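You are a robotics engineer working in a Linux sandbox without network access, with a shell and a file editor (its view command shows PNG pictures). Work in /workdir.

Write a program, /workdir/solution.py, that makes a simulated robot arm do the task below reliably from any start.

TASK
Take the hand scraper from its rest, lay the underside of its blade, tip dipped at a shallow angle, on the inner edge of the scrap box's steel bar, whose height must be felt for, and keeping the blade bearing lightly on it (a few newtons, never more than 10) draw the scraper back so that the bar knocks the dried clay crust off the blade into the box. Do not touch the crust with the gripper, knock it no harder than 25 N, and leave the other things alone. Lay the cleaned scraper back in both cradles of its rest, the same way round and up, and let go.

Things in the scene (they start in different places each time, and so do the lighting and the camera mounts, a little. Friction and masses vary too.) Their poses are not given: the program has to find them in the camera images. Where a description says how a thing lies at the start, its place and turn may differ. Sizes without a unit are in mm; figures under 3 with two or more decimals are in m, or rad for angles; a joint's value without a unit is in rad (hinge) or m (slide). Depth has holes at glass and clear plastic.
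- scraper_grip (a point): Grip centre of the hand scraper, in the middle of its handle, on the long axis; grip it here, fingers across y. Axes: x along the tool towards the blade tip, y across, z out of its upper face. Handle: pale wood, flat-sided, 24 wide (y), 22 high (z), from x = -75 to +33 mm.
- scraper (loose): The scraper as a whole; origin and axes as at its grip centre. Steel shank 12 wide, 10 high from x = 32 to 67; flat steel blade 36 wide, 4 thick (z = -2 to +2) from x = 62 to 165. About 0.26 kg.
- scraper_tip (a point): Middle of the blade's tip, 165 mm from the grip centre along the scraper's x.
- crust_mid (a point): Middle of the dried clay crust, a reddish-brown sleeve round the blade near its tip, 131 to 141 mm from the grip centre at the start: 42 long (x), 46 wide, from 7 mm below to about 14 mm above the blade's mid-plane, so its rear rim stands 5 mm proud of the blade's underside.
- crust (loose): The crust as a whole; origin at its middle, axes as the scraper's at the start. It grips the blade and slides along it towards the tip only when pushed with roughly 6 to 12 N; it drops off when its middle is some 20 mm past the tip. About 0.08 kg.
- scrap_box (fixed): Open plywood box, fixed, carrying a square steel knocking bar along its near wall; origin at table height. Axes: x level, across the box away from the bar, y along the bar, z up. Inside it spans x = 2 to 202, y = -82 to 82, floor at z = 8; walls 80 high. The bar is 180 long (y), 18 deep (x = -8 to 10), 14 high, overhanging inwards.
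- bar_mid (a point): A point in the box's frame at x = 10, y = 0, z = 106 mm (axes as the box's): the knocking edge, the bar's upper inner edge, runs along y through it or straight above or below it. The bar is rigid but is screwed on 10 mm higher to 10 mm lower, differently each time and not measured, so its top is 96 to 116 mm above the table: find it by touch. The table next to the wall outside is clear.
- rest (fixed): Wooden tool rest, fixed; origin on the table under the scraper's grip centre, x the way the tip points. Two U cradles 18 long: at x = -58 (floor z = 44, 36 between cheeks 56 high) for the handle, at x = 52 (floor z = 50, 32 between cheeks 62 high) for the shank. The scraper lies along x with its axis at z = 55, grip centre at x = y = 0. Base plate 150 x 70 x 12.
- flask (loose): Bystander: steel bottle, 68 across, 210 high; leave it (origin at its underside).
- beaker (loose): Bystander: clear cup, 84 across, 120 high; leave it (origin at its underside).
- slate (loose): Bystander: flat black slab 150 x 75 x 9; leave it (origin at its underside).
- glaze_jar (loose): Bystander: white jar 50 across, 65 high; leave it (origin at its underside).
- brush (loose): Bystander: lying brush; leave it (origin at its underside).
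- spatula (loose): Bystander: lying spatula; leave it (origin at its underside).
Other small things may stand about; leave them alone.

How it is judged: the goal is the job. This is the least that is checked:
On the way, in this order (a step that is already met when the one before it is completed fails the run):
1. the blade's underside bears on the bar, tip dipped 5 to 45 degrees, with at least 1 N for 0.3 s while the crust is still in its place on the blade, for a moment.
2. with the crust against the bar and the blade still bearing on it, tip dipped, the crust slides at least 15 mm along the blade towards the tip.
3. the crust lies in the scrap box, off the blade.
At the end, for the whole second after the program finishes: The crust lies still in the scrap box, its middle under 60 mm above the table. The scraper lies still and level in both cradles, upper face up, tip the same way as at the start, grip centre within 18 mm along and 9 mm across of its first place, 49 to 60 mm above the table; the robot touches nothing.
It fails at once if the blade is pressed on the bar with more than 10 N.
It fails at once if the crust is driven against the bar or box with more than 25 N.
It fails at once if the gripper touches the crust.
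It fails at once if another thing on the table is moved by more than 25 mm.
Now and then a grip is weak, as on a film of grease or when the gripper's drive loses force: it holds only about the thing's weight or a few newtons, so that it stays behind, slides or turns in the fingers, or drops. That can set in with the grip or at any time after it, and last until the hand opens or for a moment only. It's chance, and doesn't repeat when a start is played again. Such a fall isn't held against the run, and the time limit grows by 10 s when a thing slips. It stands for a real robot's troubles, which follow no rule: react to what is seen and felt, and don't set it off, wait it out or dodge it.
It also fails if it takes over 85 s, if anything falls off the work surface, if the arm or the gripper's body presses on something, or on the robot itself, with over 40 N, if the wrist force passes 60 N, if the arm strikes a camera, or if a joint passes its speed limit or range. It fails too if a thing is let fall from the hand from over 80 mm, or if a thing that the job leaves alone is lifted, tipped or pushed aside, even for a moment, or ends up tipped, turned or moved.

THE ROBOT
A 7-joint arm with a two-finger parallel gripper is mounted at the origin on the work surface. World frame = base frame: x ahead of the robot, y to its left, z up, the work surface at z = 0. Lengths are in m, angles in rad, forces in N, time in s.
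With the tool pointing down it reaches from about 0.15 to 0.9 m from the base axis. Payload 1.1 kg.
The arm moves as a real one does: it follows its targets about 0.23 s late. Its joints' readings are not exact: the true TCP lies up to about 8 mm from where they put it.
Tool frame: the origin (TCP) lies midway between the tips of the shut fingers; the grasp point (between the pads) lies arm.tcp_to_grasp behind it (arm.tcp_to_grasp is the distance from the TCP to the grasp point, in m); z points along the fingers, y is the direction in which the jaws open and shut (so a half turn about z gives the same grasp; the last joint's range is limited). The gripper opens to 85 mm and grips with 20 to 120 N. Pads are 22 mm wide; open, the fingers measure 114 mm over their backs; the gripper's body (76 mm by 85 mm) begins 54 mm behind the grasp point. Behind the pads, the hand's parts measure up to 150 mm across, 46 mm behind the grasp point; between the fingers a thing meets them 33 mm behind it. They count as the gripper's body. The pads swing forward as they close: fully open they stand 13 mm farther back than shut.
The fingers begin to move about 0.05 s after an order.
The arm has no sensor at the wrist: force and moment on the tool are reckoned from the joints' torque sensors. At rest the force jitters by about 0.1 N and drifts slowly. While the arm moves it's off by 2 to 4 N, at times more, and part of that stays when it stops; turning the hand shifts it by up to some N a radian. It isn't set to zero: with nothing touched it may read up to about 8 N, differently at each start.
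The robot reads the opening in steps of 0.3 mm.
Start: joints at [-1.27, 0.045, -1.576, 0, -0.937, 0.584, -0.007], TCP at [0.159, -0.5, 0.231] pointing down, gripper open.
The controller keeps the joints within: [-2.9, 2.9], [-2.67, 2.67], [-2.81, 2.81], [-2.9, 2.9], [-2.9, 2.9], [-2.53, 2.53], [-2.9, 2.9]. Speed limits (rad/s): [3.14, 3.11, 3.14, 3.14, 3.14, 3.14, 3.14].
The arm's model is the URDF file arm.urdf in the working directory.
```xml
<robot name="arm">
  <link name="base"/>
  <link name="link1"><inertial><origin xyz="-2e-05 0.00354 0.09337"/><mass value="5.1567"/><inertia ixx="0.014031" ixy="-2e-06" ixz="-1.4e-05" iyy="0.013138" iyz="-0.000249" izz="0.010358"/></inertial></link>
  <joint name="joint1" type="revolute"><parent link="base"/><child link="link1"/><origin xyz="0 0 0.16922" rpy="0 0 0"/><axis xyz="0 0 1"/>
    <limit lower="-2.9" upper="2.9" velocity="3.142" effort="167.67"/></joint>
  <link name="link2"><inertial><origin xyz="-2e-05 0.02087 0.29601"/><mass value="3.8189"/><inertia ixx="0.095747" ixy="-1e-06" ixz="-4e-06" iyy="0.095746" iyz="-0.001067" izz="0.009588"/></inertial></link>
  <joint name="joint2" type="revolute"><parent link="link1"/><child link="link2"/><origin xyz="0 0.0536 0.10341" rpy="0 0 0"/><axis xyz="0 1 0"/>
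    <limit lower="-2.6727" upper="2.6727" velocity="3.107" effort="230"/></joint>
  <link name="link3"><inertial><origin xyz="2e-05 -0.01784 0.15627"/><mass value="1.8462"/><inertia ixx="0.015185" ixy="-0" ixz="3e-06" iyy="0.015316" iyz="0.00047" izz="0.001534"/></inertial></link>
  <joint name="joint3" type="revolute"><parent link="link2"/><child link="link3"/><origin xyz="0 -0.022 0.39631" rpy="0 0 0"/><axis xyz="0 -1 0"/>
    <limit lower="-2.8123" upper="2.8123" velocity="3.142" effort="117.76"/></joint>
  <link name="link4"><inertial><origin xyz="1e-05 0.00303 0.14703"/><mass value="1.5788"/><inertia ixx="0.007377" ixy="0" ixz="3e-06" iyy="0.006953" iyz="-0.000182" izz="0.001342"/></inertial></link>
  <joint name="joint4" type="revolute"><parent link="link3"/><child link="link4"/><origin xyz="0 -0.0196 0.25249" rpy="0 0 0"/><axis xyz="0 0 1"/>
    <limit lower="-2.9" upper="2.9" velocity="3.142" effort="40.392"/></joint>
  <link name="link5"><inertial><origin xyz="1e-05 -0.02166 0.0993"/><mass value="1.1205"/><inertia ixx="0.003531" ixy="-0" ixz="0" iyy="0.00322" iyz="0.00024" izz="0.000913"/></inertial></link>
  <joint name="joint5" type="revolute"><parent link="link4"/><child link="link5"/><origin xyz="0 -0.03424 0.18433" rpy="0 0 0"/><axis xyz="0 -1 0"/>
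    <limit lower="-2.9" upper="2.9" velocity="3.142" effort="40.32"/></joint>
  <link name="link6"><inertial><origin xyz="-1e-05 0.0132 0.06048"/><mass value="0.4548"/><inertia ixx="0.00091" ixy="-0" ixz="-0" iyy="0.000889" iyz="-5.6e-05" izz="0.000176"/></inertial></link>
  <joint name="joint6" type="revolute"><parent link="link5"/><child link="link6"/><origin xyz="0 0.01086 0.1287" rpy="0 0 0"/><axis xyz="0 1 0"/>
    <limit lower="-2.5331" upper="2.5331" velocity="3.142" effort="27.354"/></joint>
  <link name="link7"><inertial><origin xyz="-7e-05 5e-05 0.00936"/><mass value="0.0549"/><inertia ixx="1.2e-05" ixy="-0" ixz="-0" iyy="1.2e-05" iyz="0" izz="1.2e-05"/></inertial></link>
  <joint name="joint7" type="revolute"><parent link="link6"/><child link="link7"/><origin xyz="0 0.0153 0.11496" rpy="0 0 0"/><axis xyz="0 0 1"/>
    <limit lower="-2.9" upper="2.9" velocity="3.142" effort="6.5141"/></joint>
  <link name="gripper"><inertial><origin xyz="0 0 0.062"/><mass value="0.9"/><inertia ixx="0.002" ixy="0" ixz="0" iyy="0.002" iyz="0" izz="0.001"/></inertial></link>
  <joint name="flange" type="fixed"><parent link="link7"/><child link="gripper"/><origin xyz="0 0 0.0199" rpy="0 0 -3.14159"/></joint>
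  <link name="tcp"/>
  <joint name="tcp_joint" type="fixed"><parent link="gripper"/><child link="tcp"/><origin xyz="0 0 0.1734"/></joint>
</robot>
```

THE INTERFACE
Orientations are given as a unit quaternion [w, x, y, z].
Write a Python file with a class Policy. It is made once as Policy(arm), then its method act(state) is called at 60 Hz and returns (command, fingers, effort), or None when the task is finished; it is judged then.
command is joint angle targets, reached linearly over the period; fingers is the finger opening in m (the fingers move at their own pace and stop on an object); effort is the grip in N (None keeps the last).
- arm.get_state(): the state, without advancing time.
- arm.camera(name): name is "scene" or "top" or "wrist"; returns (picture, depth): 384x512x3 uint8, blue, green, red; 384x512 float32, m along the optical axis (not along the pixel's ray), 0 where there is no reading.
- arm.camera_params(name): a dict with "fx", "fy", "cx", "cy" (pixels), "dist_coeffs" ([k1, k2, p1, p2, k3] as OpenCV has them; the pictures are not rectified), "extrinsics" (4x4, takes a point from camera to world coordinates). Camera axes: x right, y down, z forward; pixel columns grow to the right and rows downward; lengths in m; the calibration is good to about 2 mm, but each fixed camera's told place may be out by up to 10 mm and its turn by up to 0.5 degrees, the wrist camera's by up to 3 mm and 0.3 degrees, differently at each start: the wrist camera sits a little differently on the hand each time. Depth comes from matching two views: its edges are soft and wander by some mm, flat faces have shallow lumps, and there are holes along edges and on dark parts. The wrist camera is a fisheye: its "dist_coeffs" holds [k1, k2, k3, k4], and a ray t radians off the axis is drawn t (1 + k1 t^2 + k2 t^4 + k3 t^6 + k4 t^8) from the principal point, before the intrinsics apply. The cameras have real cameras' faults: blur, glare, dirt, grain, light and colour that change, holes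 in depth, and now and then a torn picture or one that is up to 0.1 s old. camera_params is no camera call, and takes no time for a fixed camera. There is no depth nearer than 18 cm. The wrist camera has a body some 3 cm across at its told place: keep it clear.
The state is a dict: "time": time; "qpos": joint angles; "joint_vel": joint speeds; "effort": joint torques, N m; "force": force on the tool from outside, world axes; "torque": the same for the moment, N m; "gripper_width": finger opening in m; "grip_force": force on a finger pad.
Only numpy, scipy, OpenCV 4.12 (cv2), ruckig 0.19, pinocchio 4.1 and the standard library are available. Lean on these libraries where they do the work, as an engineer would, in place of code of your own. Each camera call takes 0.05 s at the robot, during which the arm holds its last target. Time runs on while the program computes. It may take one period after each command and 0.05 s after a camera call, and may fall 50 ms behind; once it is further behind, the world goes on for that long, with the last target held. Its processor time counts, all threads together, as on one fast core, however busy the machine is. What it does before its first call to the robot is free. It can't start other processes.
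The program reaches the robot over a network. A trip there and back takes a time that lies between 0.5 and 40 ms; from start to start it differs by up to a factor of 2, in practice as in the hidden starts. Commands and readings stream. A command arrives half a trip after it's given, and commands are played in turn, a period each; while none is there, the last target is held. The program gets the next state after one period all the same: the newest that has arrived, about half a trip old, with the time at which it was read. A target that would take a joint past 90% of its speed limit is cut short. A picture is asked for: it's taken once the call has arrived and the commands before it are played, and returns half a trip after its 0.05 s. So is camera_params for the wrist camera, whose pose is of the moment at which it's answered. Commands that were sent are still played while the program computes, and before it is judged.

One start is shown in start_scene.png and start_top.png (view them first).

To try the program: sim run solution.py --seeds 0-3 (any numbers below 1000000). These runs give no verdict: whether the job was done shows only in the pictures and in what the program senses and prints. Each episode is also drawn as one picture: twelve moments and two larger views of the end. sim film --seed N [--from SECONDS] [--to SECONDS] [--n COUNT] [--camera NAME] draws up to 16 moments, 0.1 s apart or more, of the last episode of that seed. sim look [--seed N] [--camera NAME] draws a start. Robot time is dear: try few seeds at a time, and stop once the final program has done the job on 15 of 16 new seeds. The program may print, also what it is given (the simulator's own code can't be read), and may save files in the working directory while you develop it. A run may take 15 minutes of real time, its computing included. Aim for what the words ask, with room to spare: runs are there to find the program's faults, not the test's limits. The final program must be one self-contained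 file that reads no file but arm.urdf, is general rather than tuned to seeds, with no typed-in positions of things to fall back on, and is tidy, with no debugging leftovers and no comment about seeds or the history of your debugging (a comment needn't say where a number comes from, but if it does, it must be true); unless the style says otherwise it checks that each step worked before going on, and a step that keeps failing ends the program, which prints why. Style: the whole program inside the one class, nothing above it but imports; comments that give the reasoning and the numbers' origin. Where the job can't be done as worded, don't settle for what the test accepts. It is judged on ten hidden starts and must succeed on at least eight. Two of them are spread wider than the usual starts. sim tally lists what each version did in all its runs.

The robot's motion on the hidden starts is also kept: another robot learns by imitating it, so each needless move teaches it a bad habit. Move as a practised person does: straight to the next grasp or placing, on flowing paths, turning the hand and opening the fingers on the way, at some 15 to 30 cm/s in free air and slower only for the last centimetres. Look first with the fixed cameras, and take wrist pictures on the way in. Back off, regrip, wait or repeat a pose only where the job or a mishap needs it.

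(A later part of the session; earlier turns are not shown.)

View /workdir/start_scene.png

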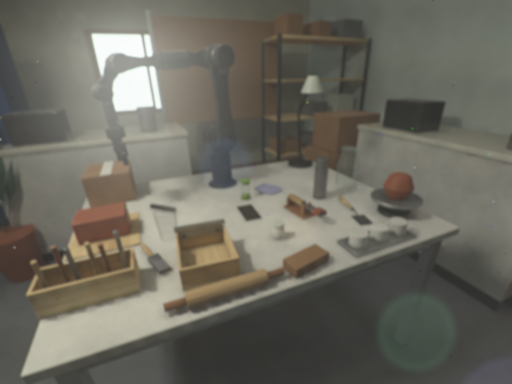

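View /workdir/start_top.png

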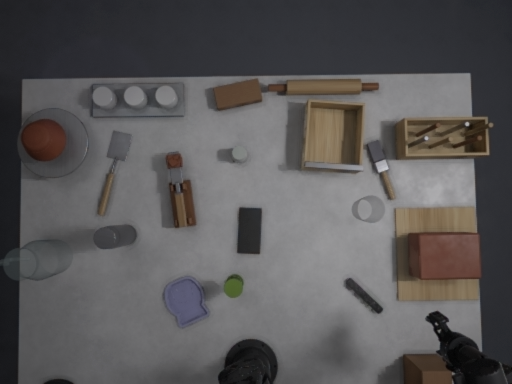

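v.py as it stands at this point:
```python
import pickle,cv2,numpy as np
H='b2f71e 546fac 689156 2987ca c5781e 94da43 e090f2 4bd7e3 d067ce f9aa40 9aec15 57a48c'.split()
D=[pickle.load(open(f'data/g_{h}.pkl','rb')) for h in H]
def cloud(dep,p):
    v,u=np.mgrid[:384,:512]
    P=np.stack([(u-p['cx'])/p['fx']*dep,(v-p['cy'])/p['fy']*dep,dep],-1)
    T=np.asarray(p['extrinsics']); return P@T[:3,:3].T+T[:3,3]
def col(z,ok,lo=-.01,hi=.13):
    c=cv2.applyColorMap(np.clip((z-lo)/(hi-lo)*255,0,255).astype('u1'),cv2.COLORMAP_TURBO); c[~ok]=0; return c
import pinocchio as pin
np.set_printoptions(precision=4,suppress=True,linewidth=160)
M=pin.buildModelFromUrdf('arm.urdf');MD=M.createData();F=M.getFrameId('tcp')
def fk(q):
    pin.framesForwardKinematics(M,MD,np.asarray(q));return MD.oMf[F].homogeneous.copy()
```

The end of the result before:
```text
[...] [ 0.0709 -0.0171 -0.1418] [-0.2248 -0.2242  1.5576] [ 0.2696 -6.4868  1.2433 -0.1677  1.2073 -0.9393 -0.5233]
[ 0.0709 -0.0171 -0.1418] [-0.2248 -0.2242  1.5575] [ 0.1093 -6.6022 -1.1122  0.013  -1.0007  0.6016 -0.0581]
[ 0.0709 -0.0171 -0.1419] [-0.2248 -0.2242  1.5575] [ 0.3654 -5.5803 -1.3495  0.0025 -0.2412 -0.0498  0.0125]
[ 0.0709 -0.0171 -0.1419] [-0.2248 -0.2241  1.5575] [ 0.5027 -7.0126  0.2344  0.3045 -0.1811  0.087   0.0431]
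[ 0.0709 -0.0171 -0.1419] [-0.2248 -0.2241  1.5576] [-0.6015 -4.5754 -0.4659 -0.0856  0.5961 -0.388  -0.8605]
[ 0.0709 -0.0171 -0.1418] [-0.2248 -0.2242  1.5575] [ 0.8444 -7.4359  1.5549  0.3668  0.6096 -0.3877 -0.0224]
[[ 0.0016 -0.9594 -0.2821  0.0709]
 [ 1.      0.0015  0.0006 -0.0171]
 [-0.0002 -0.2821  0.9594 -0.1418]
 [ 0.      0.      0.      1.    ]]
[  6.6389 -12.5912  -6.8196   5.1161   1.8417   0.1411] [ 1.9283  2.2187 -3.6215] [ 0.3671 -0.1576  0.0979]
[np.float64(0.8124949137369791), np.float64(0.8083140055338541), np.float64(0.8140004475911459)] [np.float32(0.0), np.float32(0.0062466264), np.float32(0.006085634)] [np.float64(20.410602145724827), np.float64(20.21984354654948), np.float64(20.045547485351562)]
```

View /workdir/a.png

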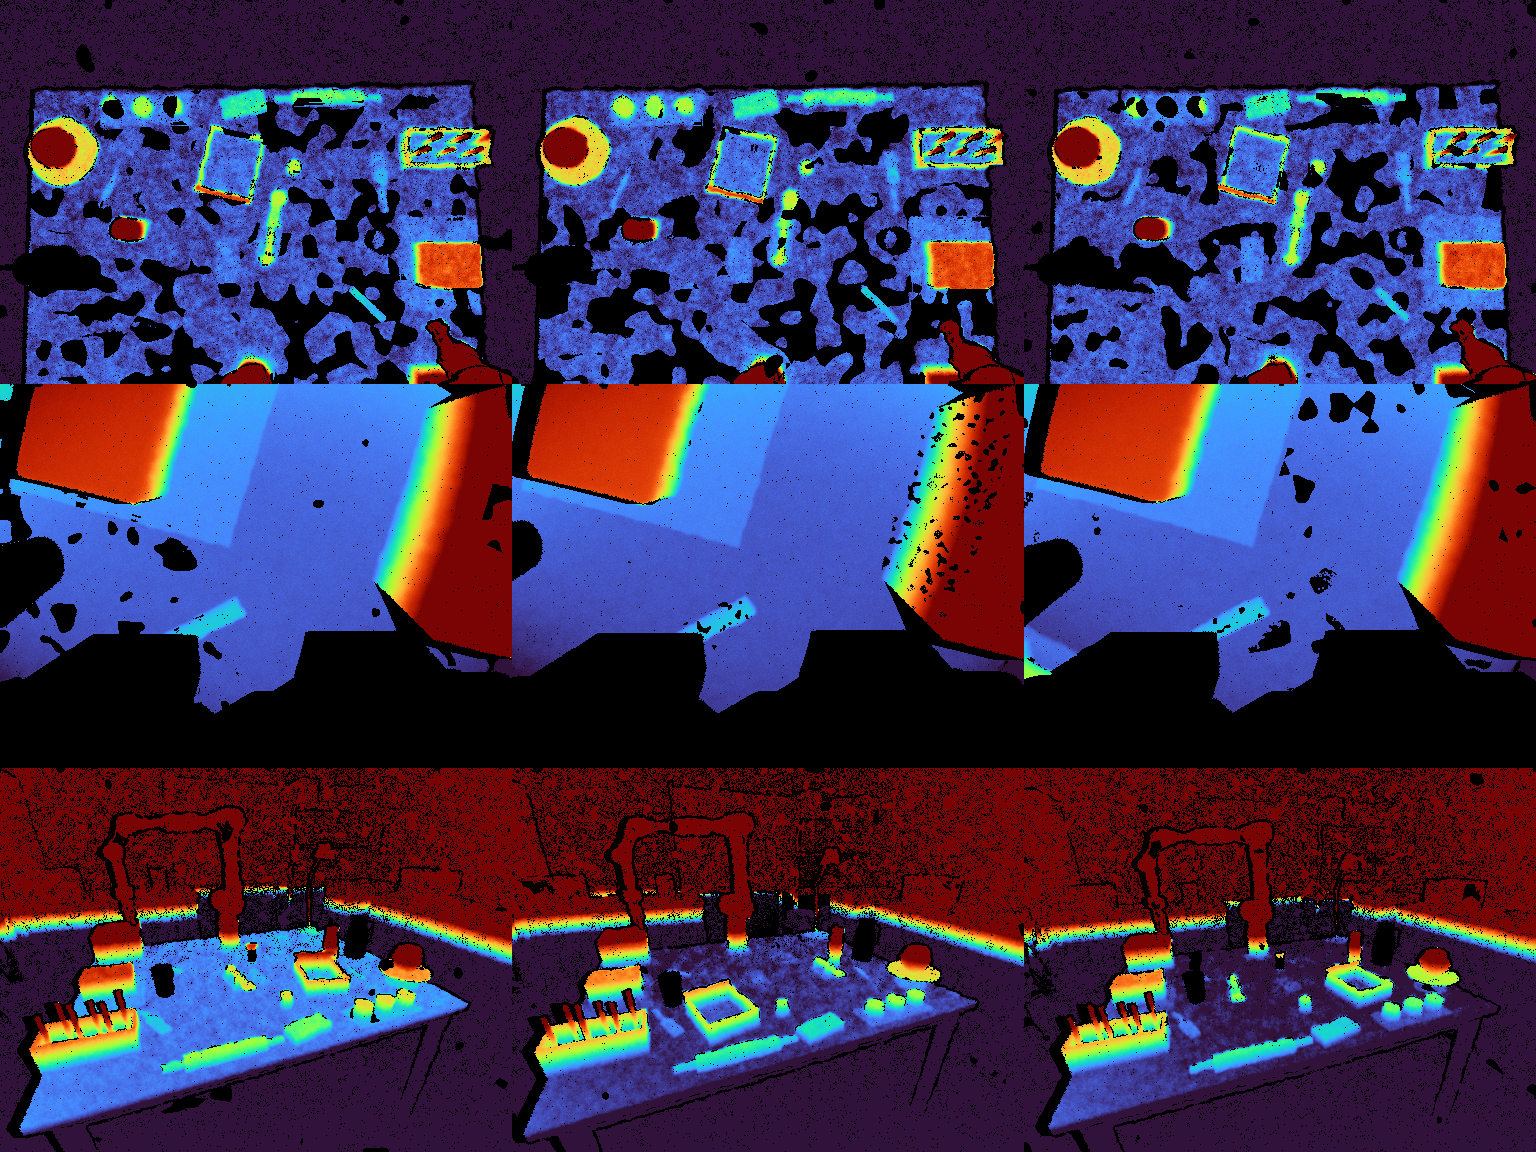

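```bash
cd /workdir; cat > t1.py <<'E'
from v import *
import time
cv2.setNumThreads(1)
C=.004;X0,Y0=.10,-.62;NX,NY=210,310
def hmap(d):
    P=np.concatenate([cloud(x[1],d['top_p'])[x[1]>0] for x in d['top']])
    s=P[::23];s=s[(abs(s[:,2])<.04)&(s[:,0]>.1)&(s[:,0]<.85)&(abs(s[:,1])<.55)]
    k=np.ones(len(s),bool);A=np.c_[s[:,:2],np.ones(len(s))]
    for tol in(.02,.012,.009,.009):
        c=np.linalg.lstsq(A[k],s[k,2],rcond=None)[0];k=abs(A@c-s[:,2])<tol
    o=d['top_p']['extrinsics'][:3,3]
    R=pin.exp3(np.array([-c[1],c[0],0]));P=(P-o)@R.T+o;P[:,2]-=np.median(((s[k]-o)@R.T+o)[:,2])
    i=np.round((P[:,0]-X0)/C).astype(int);j=np.round((P[:,1]-Y0)/C).astype(int);ok=(i>=0)&(i<NX)&(j>=0)&(j<NY)
    n=np.bincount(i[ok]*NY+j[ok],minlength=NX*NY);h=np.bincount(i[ok]*NY+j[ok],P[ok,2],NX*NY)/np.maximum(n,1)
    return h.reshape(NX,NY).astype('f4'),(n>0).reshape(NX,NY).astype('f4'),c
BOX=[(-.025,.225,.105,0),(0,.2,.082,.008),(-.008,.212,.092,.07),(.004,.2,.080,.008),(-.008,.01,.09,.1)]
SCR=[(-.1,.19,.05,0),(-.078,.072,.035,.012),(-.067,-.049,.024,.056),(.043,.061,.022,.062),(-.075,.033,.012,.066),(.033,.067,.006,.06),(.062,.165,.018,.057),(.115,.157,.023,.069)]
def match(h,w,parts,yaws):
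    cx=(parts[0][0]+parts[0][1])/2;r=42
    gx,gy=np.mgrid[-r:r+1,-r:r+1]*C
    h=np.clip(h,0,.13)
    pad=lambda a:cv2.copyMakeBorder(a,r,r,r,r,0)
    wh,wp,whh=pad(w*h),pad(w),pad(w*h*h)
    out=[]
    for a in yaws:
        x=gx*np.cos(a)+gy*np.sin(a)+cx;y=-gx*np.sin(a)+gy*np.cos(a)
        t=np.zeros(x.shape,'f4');m=t.copy()
        for x0,x1,hw,z in parts:
            k=(x>=x0)&(x<=x1)&(abs(y)<=hw);t[k]=z;m[k]=1
        t=cv2.GaussianBlur(t,(0,0),1)*m
        cc=lambda a,b:cv2.matchTemplate(a,b,cv2.TM_CCORR)
        tt=cc(wp,t*t)
        s=(2*cc(wh,t)-tt-cc(whh,m))
        s=1-(-s+.1*(t*t).sum())/(tt+.1*(t*t).sum())
        i,j=np.unravel_index(s.argmax(),s.shape)
        out.append((s[i,j],X0+i*C-cx*np.cos(a),Y0+j*C-cx*np.sin(a),a))
    return np.array(out)
if __name__=='__main__':
  ims=[]
  for d in D:
    t=time.time();h,w,c=hmap(d);t1=time.time();y=np.radians(np.arange(-180,180,5))
    for p in(BOX,SCR):
        o=match(h,w,p,y);b=o[o[:,0].argmax()];far=abs(o[:,3]-b[3])>.5
        print(b,o[far][o[far,0].argmax()],end=' | ')
    print(round(t1-t,2),round(time.time()-t1,2))
    ims.append(col(h,w>0)[::-1,::-1])
  cv2.imwrite('a.png',cv2.resize(np.vstack([np.hstack(ims[i:i+3]) for i in range(0,12,3)]),None,fx=1.6,fy=1.6))
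E
OMP_NUM_THREADS=1 python3 t1.py
```

View /workdir/a.png

```text
[ 0.7414  0.5034  0.2819 -0.2618] [0.4637 0.7046 0.2261 2.8798] | [ 0.8517  0.4632 -0.0959  0.0873] [ 0.7711  0.908  -0.301   1.5708] | 0.21 1.06
[ 0.7811  0.5855 -0.2734  0.1745] [ 0.6415  0.7905 -0.2346 -2.9671] | [0.8403 0.459  0.312  0.    ] [ 0.7832  0.892  -0.289   1.5708] | 0.08 1.06
[ 0.7498  0.5314  0.2899 -0.2618] [0.5393 0.7345 0.2466 2.9671] | [ 0.862   0.4485 -0.3004 -0.2618] [ 0.7918  0.5355 -0.3236  2.8798] | 0.09 0.98
[ 0.7834  0.56   -0.252   0.    ] [ 0.5749  0.7636 -0.2433 -3.0543] | [ 0.8592  0.5037  0.1838 -0.1745] [ 0.7834  0.904  -0.207  -1.5708] | 0.11 1.16
[ 0.7732  0.5474  0.1739 -0.2618] [0.5833 0.7465 0.1266 2.9671] | [ 0.8668  0.5477 -0.1282 -0.1745] [ 0.7805  0.6363 -0.1438  2.9671] | 0.11 1.07
[ 0.7299  0.5844 -0.2433 -0.0873] [ 0.4593  0.7916 -0.2607  3.0543] | [ 0.8184  0.4525  0.3316 -0.2618] [ 0.7778  0.9    -0.297   1.5708] | 0.09 1.14
[ 0.7385  0.4284  0.2487 -0.0873] [0.5629 0.6356 0.2273 3.0543] | [ 0.8679  0.5032 -0.1241 -0.0873] [ 0.7967  0.5928 -0.1319  3.0543] | 0.09 0.98
[ 0.7421  0.4724 -0.2713 -0.0873] [ 0.5459  0.6745 -0.2974  2.9671] | [0.8709 0.5717 0.1202 0.1745] [ 0.7883  0.6603  0.1358 -2.9671] | 0.08 1.22
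[0.7446 0.5455 0.2506 0.1745] [ 0.5887  0.7505  0.2854 -2.9671] | [ 0.8658  0.4512 -0.2321 -0.0873] [ 0.7837  0.9    -0.211  -1.5708] | 0.11 1.11
[ 0.7628  0.4415 -0.2534  0.1745] [ 0.5149  0.6425 -0.2146 -2.9671] | [0.8414 0.5165 0.2444 0.2618] [ 0.7938  0.6035  0.2716 -2.8798] | 0.08 1.11
[ 0.8044  0.5935  0.1014 -0.1745] [0.6115 0.7945 0.0666 2.9671] | [ 0.865   0.4877 -0.1398  0.1745] [ 0.7899  0.9    -0.301   1.5708] | 0.09 1.07
[ 0.7985  0.5674  0.0979 -0.2618] [0.5784 0.7646 0.0461 2.8798] | [ 0.8734  0.4197 -0.0562 -0.1745] [ 0.7935  0.5043 -0.0718  2.9671] | 0.1 1.1
```

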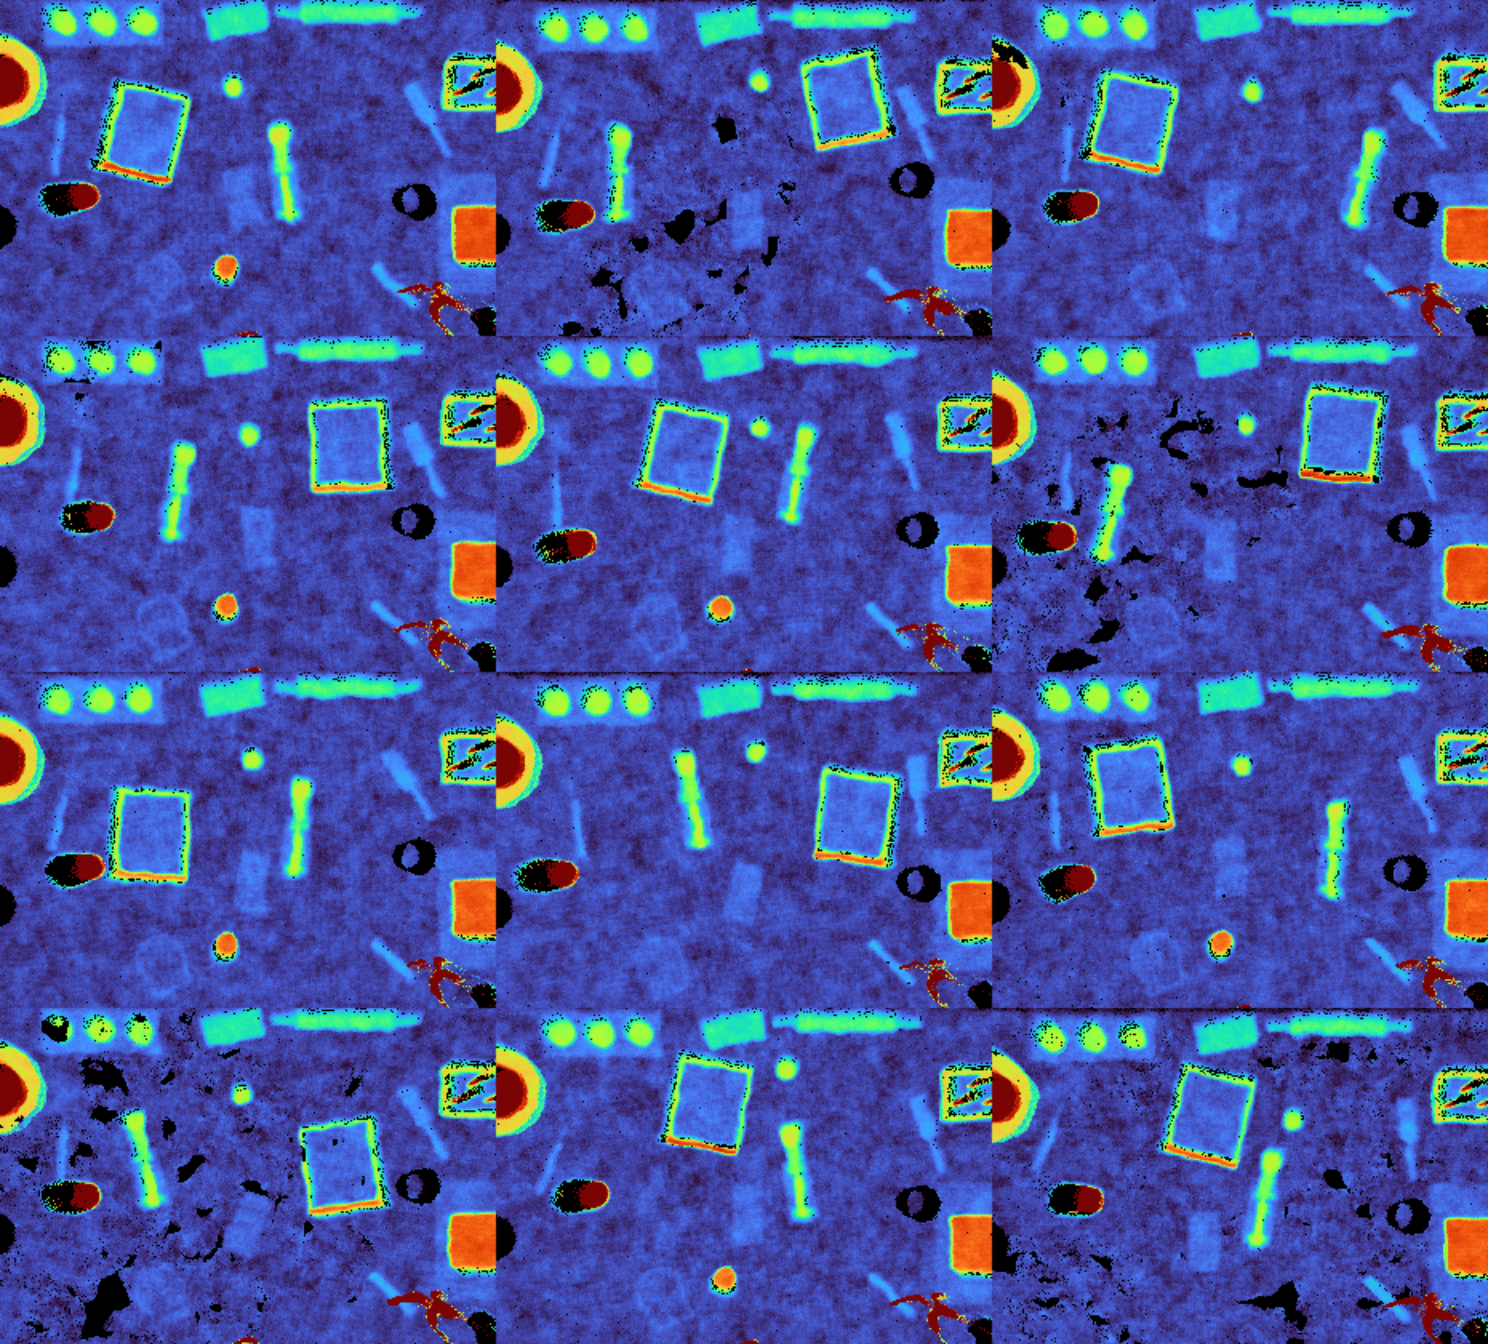

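```bash
cd /workdir; cat > exp.py <<'E'
import numpy as np, cv2, pickle, hashlib
import pinocchio as pin
cv2.setNumThreads(1)
C=.004;X0,Y0=.10,-.62;NX,NY=210,310
def cloud(dep,p):
    v,u=np.mgrid[:384,:512]
    P=np.stack([(u-p['cx'])/p['fx']*dep,(v-p['cy'])/p['fy']*dep,dep],-1)
    T=np.asarray(p['extrinsics']); return P@T[:3,:3].T+T[:3,3]
E
sed -n '/^def hmap/,/^    return np.array(out)/p' t1.py >> exp.py
cat >> exp.py <<'E'
class Policy:
    def __init__(s,arm):
        s.arm=arm;s.M=pin.buildModelFromUrdf('arm.urdf');s.D=s.M.createData();s.F=s.M.getFrameId('tcp')
        s.g=s.run();s.log=[];s.pics=[];s.moves=[];s.w=.085;s.e=None;s.ph='';s.k=0
    def fk(s,q):
        pin.framesForwardKinematics(s.M,s.D,q);T=s.D.oMf[s.F].homogeneous.copy();T[:3,3]-=T[:3,2]*.0187;return T
    def vec(s,q):
        T=s.fk(q);return np.r_[T[:3,3],np.arctan2(T[1,0],T[0,0]),-np.arcsin(T[2,0])]
    def ik(s,p):
        R=pin.rpy.rpyToMatrix(0,p[4],p[3])@np.diag([1.,-1,-1]);t=p[:3]+R[:,2]*.0187;q=s.q.copy();f=[0,1,2,3,4,6]
        for _ in range(3):
            J=pin.computeFrameJacobian(s.M,s.D,q,s.F,pin.LOCAL_WORLD_ALIGNED)[:,f];pin.framesForwardKinematics(s.M,s.D,q);T=s.D.oMf[s.F]
            e=np.r_[t-T.translation,pin.log3(R@T.rotation.T)]
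            q[f]+=np.linalg.solve(J.T@J+1e-6*np.eye(6),J.T@e)
        return q
    def act(s,st):
        s.st=st
        try: next(s.g)
        except StopIteration:
            pickle.dump(dict(log=s.log,pics=s.pics,info=s.info),open(f'data/e_{s.h}.pkl','wb'));return None
        s.k+=1;p=s.goal.copy()
        for k0,n,d in s.moves:
            u=min((s.k-k0)/n,1);p-=d*(1-u**3*(10-15*u+6*u*u))
        s.moves=[m for m in s.moves if s.k-m[0]<m[1]]
        s.q=s.ik(p);s.log.append(dict(st,cmd=p,qc=s.q,ph=s.ph))
        return s.q,s.w,s.e
    def move(s,p,T,frac=1):
        p=np.array(p,float);s.moves.append((s.k,T*60,p-s.goal));s.goal=p
        for _ in range(int(T*60*frac)):yield
    def wait(s,T):
        for _ in range(int(T*60)):yield
    def pic(s,tag,c='wrist'):
        t0=s.st['time'];im=s.arm.camera(c);st=s.arm.get_state();s.pics.append(dict(tag=tag,im=im,t0=t0,st=st,n=len(s.log),c=c))
    def run(s):
        a=s.arm;s.q=s.st['qpos'].copy();s.goal=s.vec(s.q)
        d={'top':[a.camera('top') for _ in range(3)],'top_p':a.camera_params('top')}
        s.h=hashlib.md5(np.asarray(d['top_p']['extrinsics']).tobytes()).hexdigest()[:6];print(s.h)
        h,w,c=hmap(d);y=np.radians(np.arange(-20,21,2.5))
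        o=match(h,w,BOX,y);B=o[o[:,0].argmax()][1:];o=match(h,w,SCR,y);S=o[o[:,0].argmax()][1:]
        s.info=dict(B=B,S=S,wp=a.camera_params('wrist'),q0=s.q,top_p=d['top_p'])
        s.ph='go';yield from s.move([*S[:2],.26,S[2],0],3,.7);s.pic('mov');yield from s.wait(.4);s.pic('mov');yield from s.wait(1)
        s.pic('hov');s.pic('hov');s.w=.06
        s.ph='down';yield from s.move([*S[:2],.055,S[2],0],1.4,.35);s.pic('desc');yield from s.wait(.15);s.pic('desc');yield from s.wait(1.1)
        s.pic('open');s.ph='close';s.w=0;s.e=100;yield from s.wait(1);s.pic('shut')
        s.ph='lift';yield from s.move([*S[:2],.2,S[2],0],1.2);yield from s.wait(.7);s.pic('lift');s.pic('lift','top')
        th=np.radians(13);u=np.array([np.cos(B[2]),np.sin(B[2]),0]);ax=u*np.cos(th)-[0,0,np.sin(th)]
        E=np.r_[B[:2],.106]+u*.01;G=E-ax*.088+[0,0,.002]
        s.ph='carry';yield from s.move([*G[:2],.2,B[2],0],1.8);yield from s.wait(.6);s.pic('bar');s.pic('bar','top')
        s.ph='low';yield from s.move([*(G+[0,0,.05]),B[2],th],.8);yield from s.wait(.6);s.pic('bar2')
        s.ph='airdown'
        for i in range(120):s.goal[2]-=.005/60;yield
        s.ph='airstop';yield from s.wait(.7)
        s.ph='airdraw'
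        for i in range(120):s.goal[:3]-=ax*.025/60;yield
        s.ph='airstop';yield from s.wait(.7)
        s.ph='low';yield from s.move([*(G+[0,0,.02]),B[2],th],1)
        s.ph='feel'
        for i in range(700):
            s.goal[2]-=.004/60;yield
            f=np.mean([l['force'][2] for l in s.log[-3:]])
            if i==50:f0=np.mean([l['force'][2] for l in s.log[-15:]])
            if i>50 and f-f0>2.5:break
        s.ph='hold';yield from s.wait(1);s.pic('touch')
        s.ph='draw'
        for i in range(260):
            s.goal[:3]-=ax*.02/60;yield
            if i%60==59 and i>200:s.pic('draw')
        s.ph='hold2';yield from s.wait(.6);s.pic('end')
        s.ph='up';yield from s.move(s.goal+[0,0,.06,0,0],.8);yield from s.wait(.6);s.pic('up')
E
time sim run exp.py --seeds 0-2; ls pics
```

```text
seed 0: ran (32.43 s, 0.11 s of it while the program computed)
  peaks (forces smoothed over 0.04 s; joint_speed as a share of its limit): {'wrist_N': 19.28, 'joint_speed': 0.39}
  printed:
    b2f71e
seed 1: ran (36.2 s, 0.23 s of it while the program computed)
  peaks (forces smoothed over 0.04 s; joint_speed as a share of its limit): {'wrist_N': 18.43, 'joint_speed': 0.51}
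  printed:
    546fac
seed 2: ran (32.87 s, 0.16 s of it while the program computed)
  peaks (forces smoothed over 0.04 s; joint_speed as a share of its limit): {'wrist_N': 20.07, 'joint_speed': 0.42}
  printed:
    689156
seed 0 drawn, picture: /workdir/pics/film_15_0.png
seed 1 drawn, picture: /workdir/pics/film_15_1.png
seed 2 drawn, picture: /workdir/pics/film_15_2.png
3 run
film_15_0.png
film_15_1.png
film_15_2.png

real	1m50.619s
user	0m0.054s
sys	0m0.015s
```

```bash
cd /workdir; python3 -c "import matplotlib" ; cat >> v.py <<'E'
def plot(t,panels,marks=(),W=1700,Hh=200,fn='a.png'):
    out=[];cols=[(0,0,220),(0,150,0),(220,0,0),(0,140,200),(180,0,180),(160,160,0),(0,0,0)]
    X=lambda t_:(60+(np.asarray(t_)-t[0])/(t[-1]-t[0])*(W-70))
    for name,Y in panels:
        Y=np.asarray(Y,float).reshape(len(t),-1);im=np.full((Hh,W,3),255,'u1');lo,hi=np.nanmin(Y),np.nanmax(Y)+1e-9
        y=lambda v:Hh-8-(v-lo)/(hi-lo)*(Hh-16)
        st=10**np.floor(np.log10((hi-lo)/3));st*=[m for m in(1,2,5,10) if (hi-lo)/st/m<9][0]
        for g in np.arange(np.ceil(lo/st)*st,hi,st):
            cv2.line(im,(60,int(y(g))),(W,int(y(g))),(220,)*3);cv2.putText(im,'%.3g'%(g if abs(g)>1e-9 else 0),(2,int(y(g))+4),0,.4,(0,0,0))
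        for tm,l in marks:
            if t[0]<=tm<=t[-1]:cv2.line(im,(int(X(tm)),0),(int(X(tm)),Hh),(170,)*3);cv2.putText(im,f'{l} {tm:.1f}',(int(X(tm)),Hh-2-12*(marks.index((tm,l))%2)),0,.35,(90,)*3)
        for k in range(Y.shape[1]):cv2.polylines(im,[np.c_[X(t),y(np.nan_to_num(Y[:,k],nan=lo))].astype('i4')],False,cols[k%7],1,cv2.LINE_AA)
        cv2.putText(im,name,(65,14),0,.5,(0,0,0));im[-1]=0;out.append(im)
    cv2.imwrite(fn,np.vstack(out))
def load(h,pre='e'):
    e=pickle.load(open(f'data/{pre}_{h}.pkl','rb'));L=e['log'];A={k:np.array([l[k] for l in L]) for k in L[0]}
    A['marks']=[(A['time'][i],A['ph'][i]) for i in range(len(L)) if i==0 or A['ph'][i]!=A['ph'][i-1]]
    T=np.array([fk(q) for q in A['qpos']]);A['T']=T;A['p']=T[:,:3,3]-.0187*T[:,:3,2]
    return e,A
E
python3 -c "
from v import *
for h,fn in zip(H[:2],['a.png','b.png']):
  e,A=load(h);t=A['time']
  r=np.array([e_-pin.computeGeneralizedGravity(M,MD,q) for q,e_ in zip(A['qpos'],A['effort'])])
  plot(t,[('F',A['force']),('M',A['torque']),('res',r-r[0]),('qd',np.clip(A['joint_vel'],-.1,.1)),('z',np.c_[A['p'][:,2],A['cmd'][:,2]]),('w',A['gripper_width']),('gf',A['grip_force'])],A['marks'],fn=fn)
"
```

View /workdir/pics/film_15_0.png

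View /workdir/a.png

View /workdir/b.png

```text
Traceback (most recent call last):
  File "<string>", line 1, in <module>
    import matplotlib
ModuleNotFoundError: No module named 'matplotlib'
```

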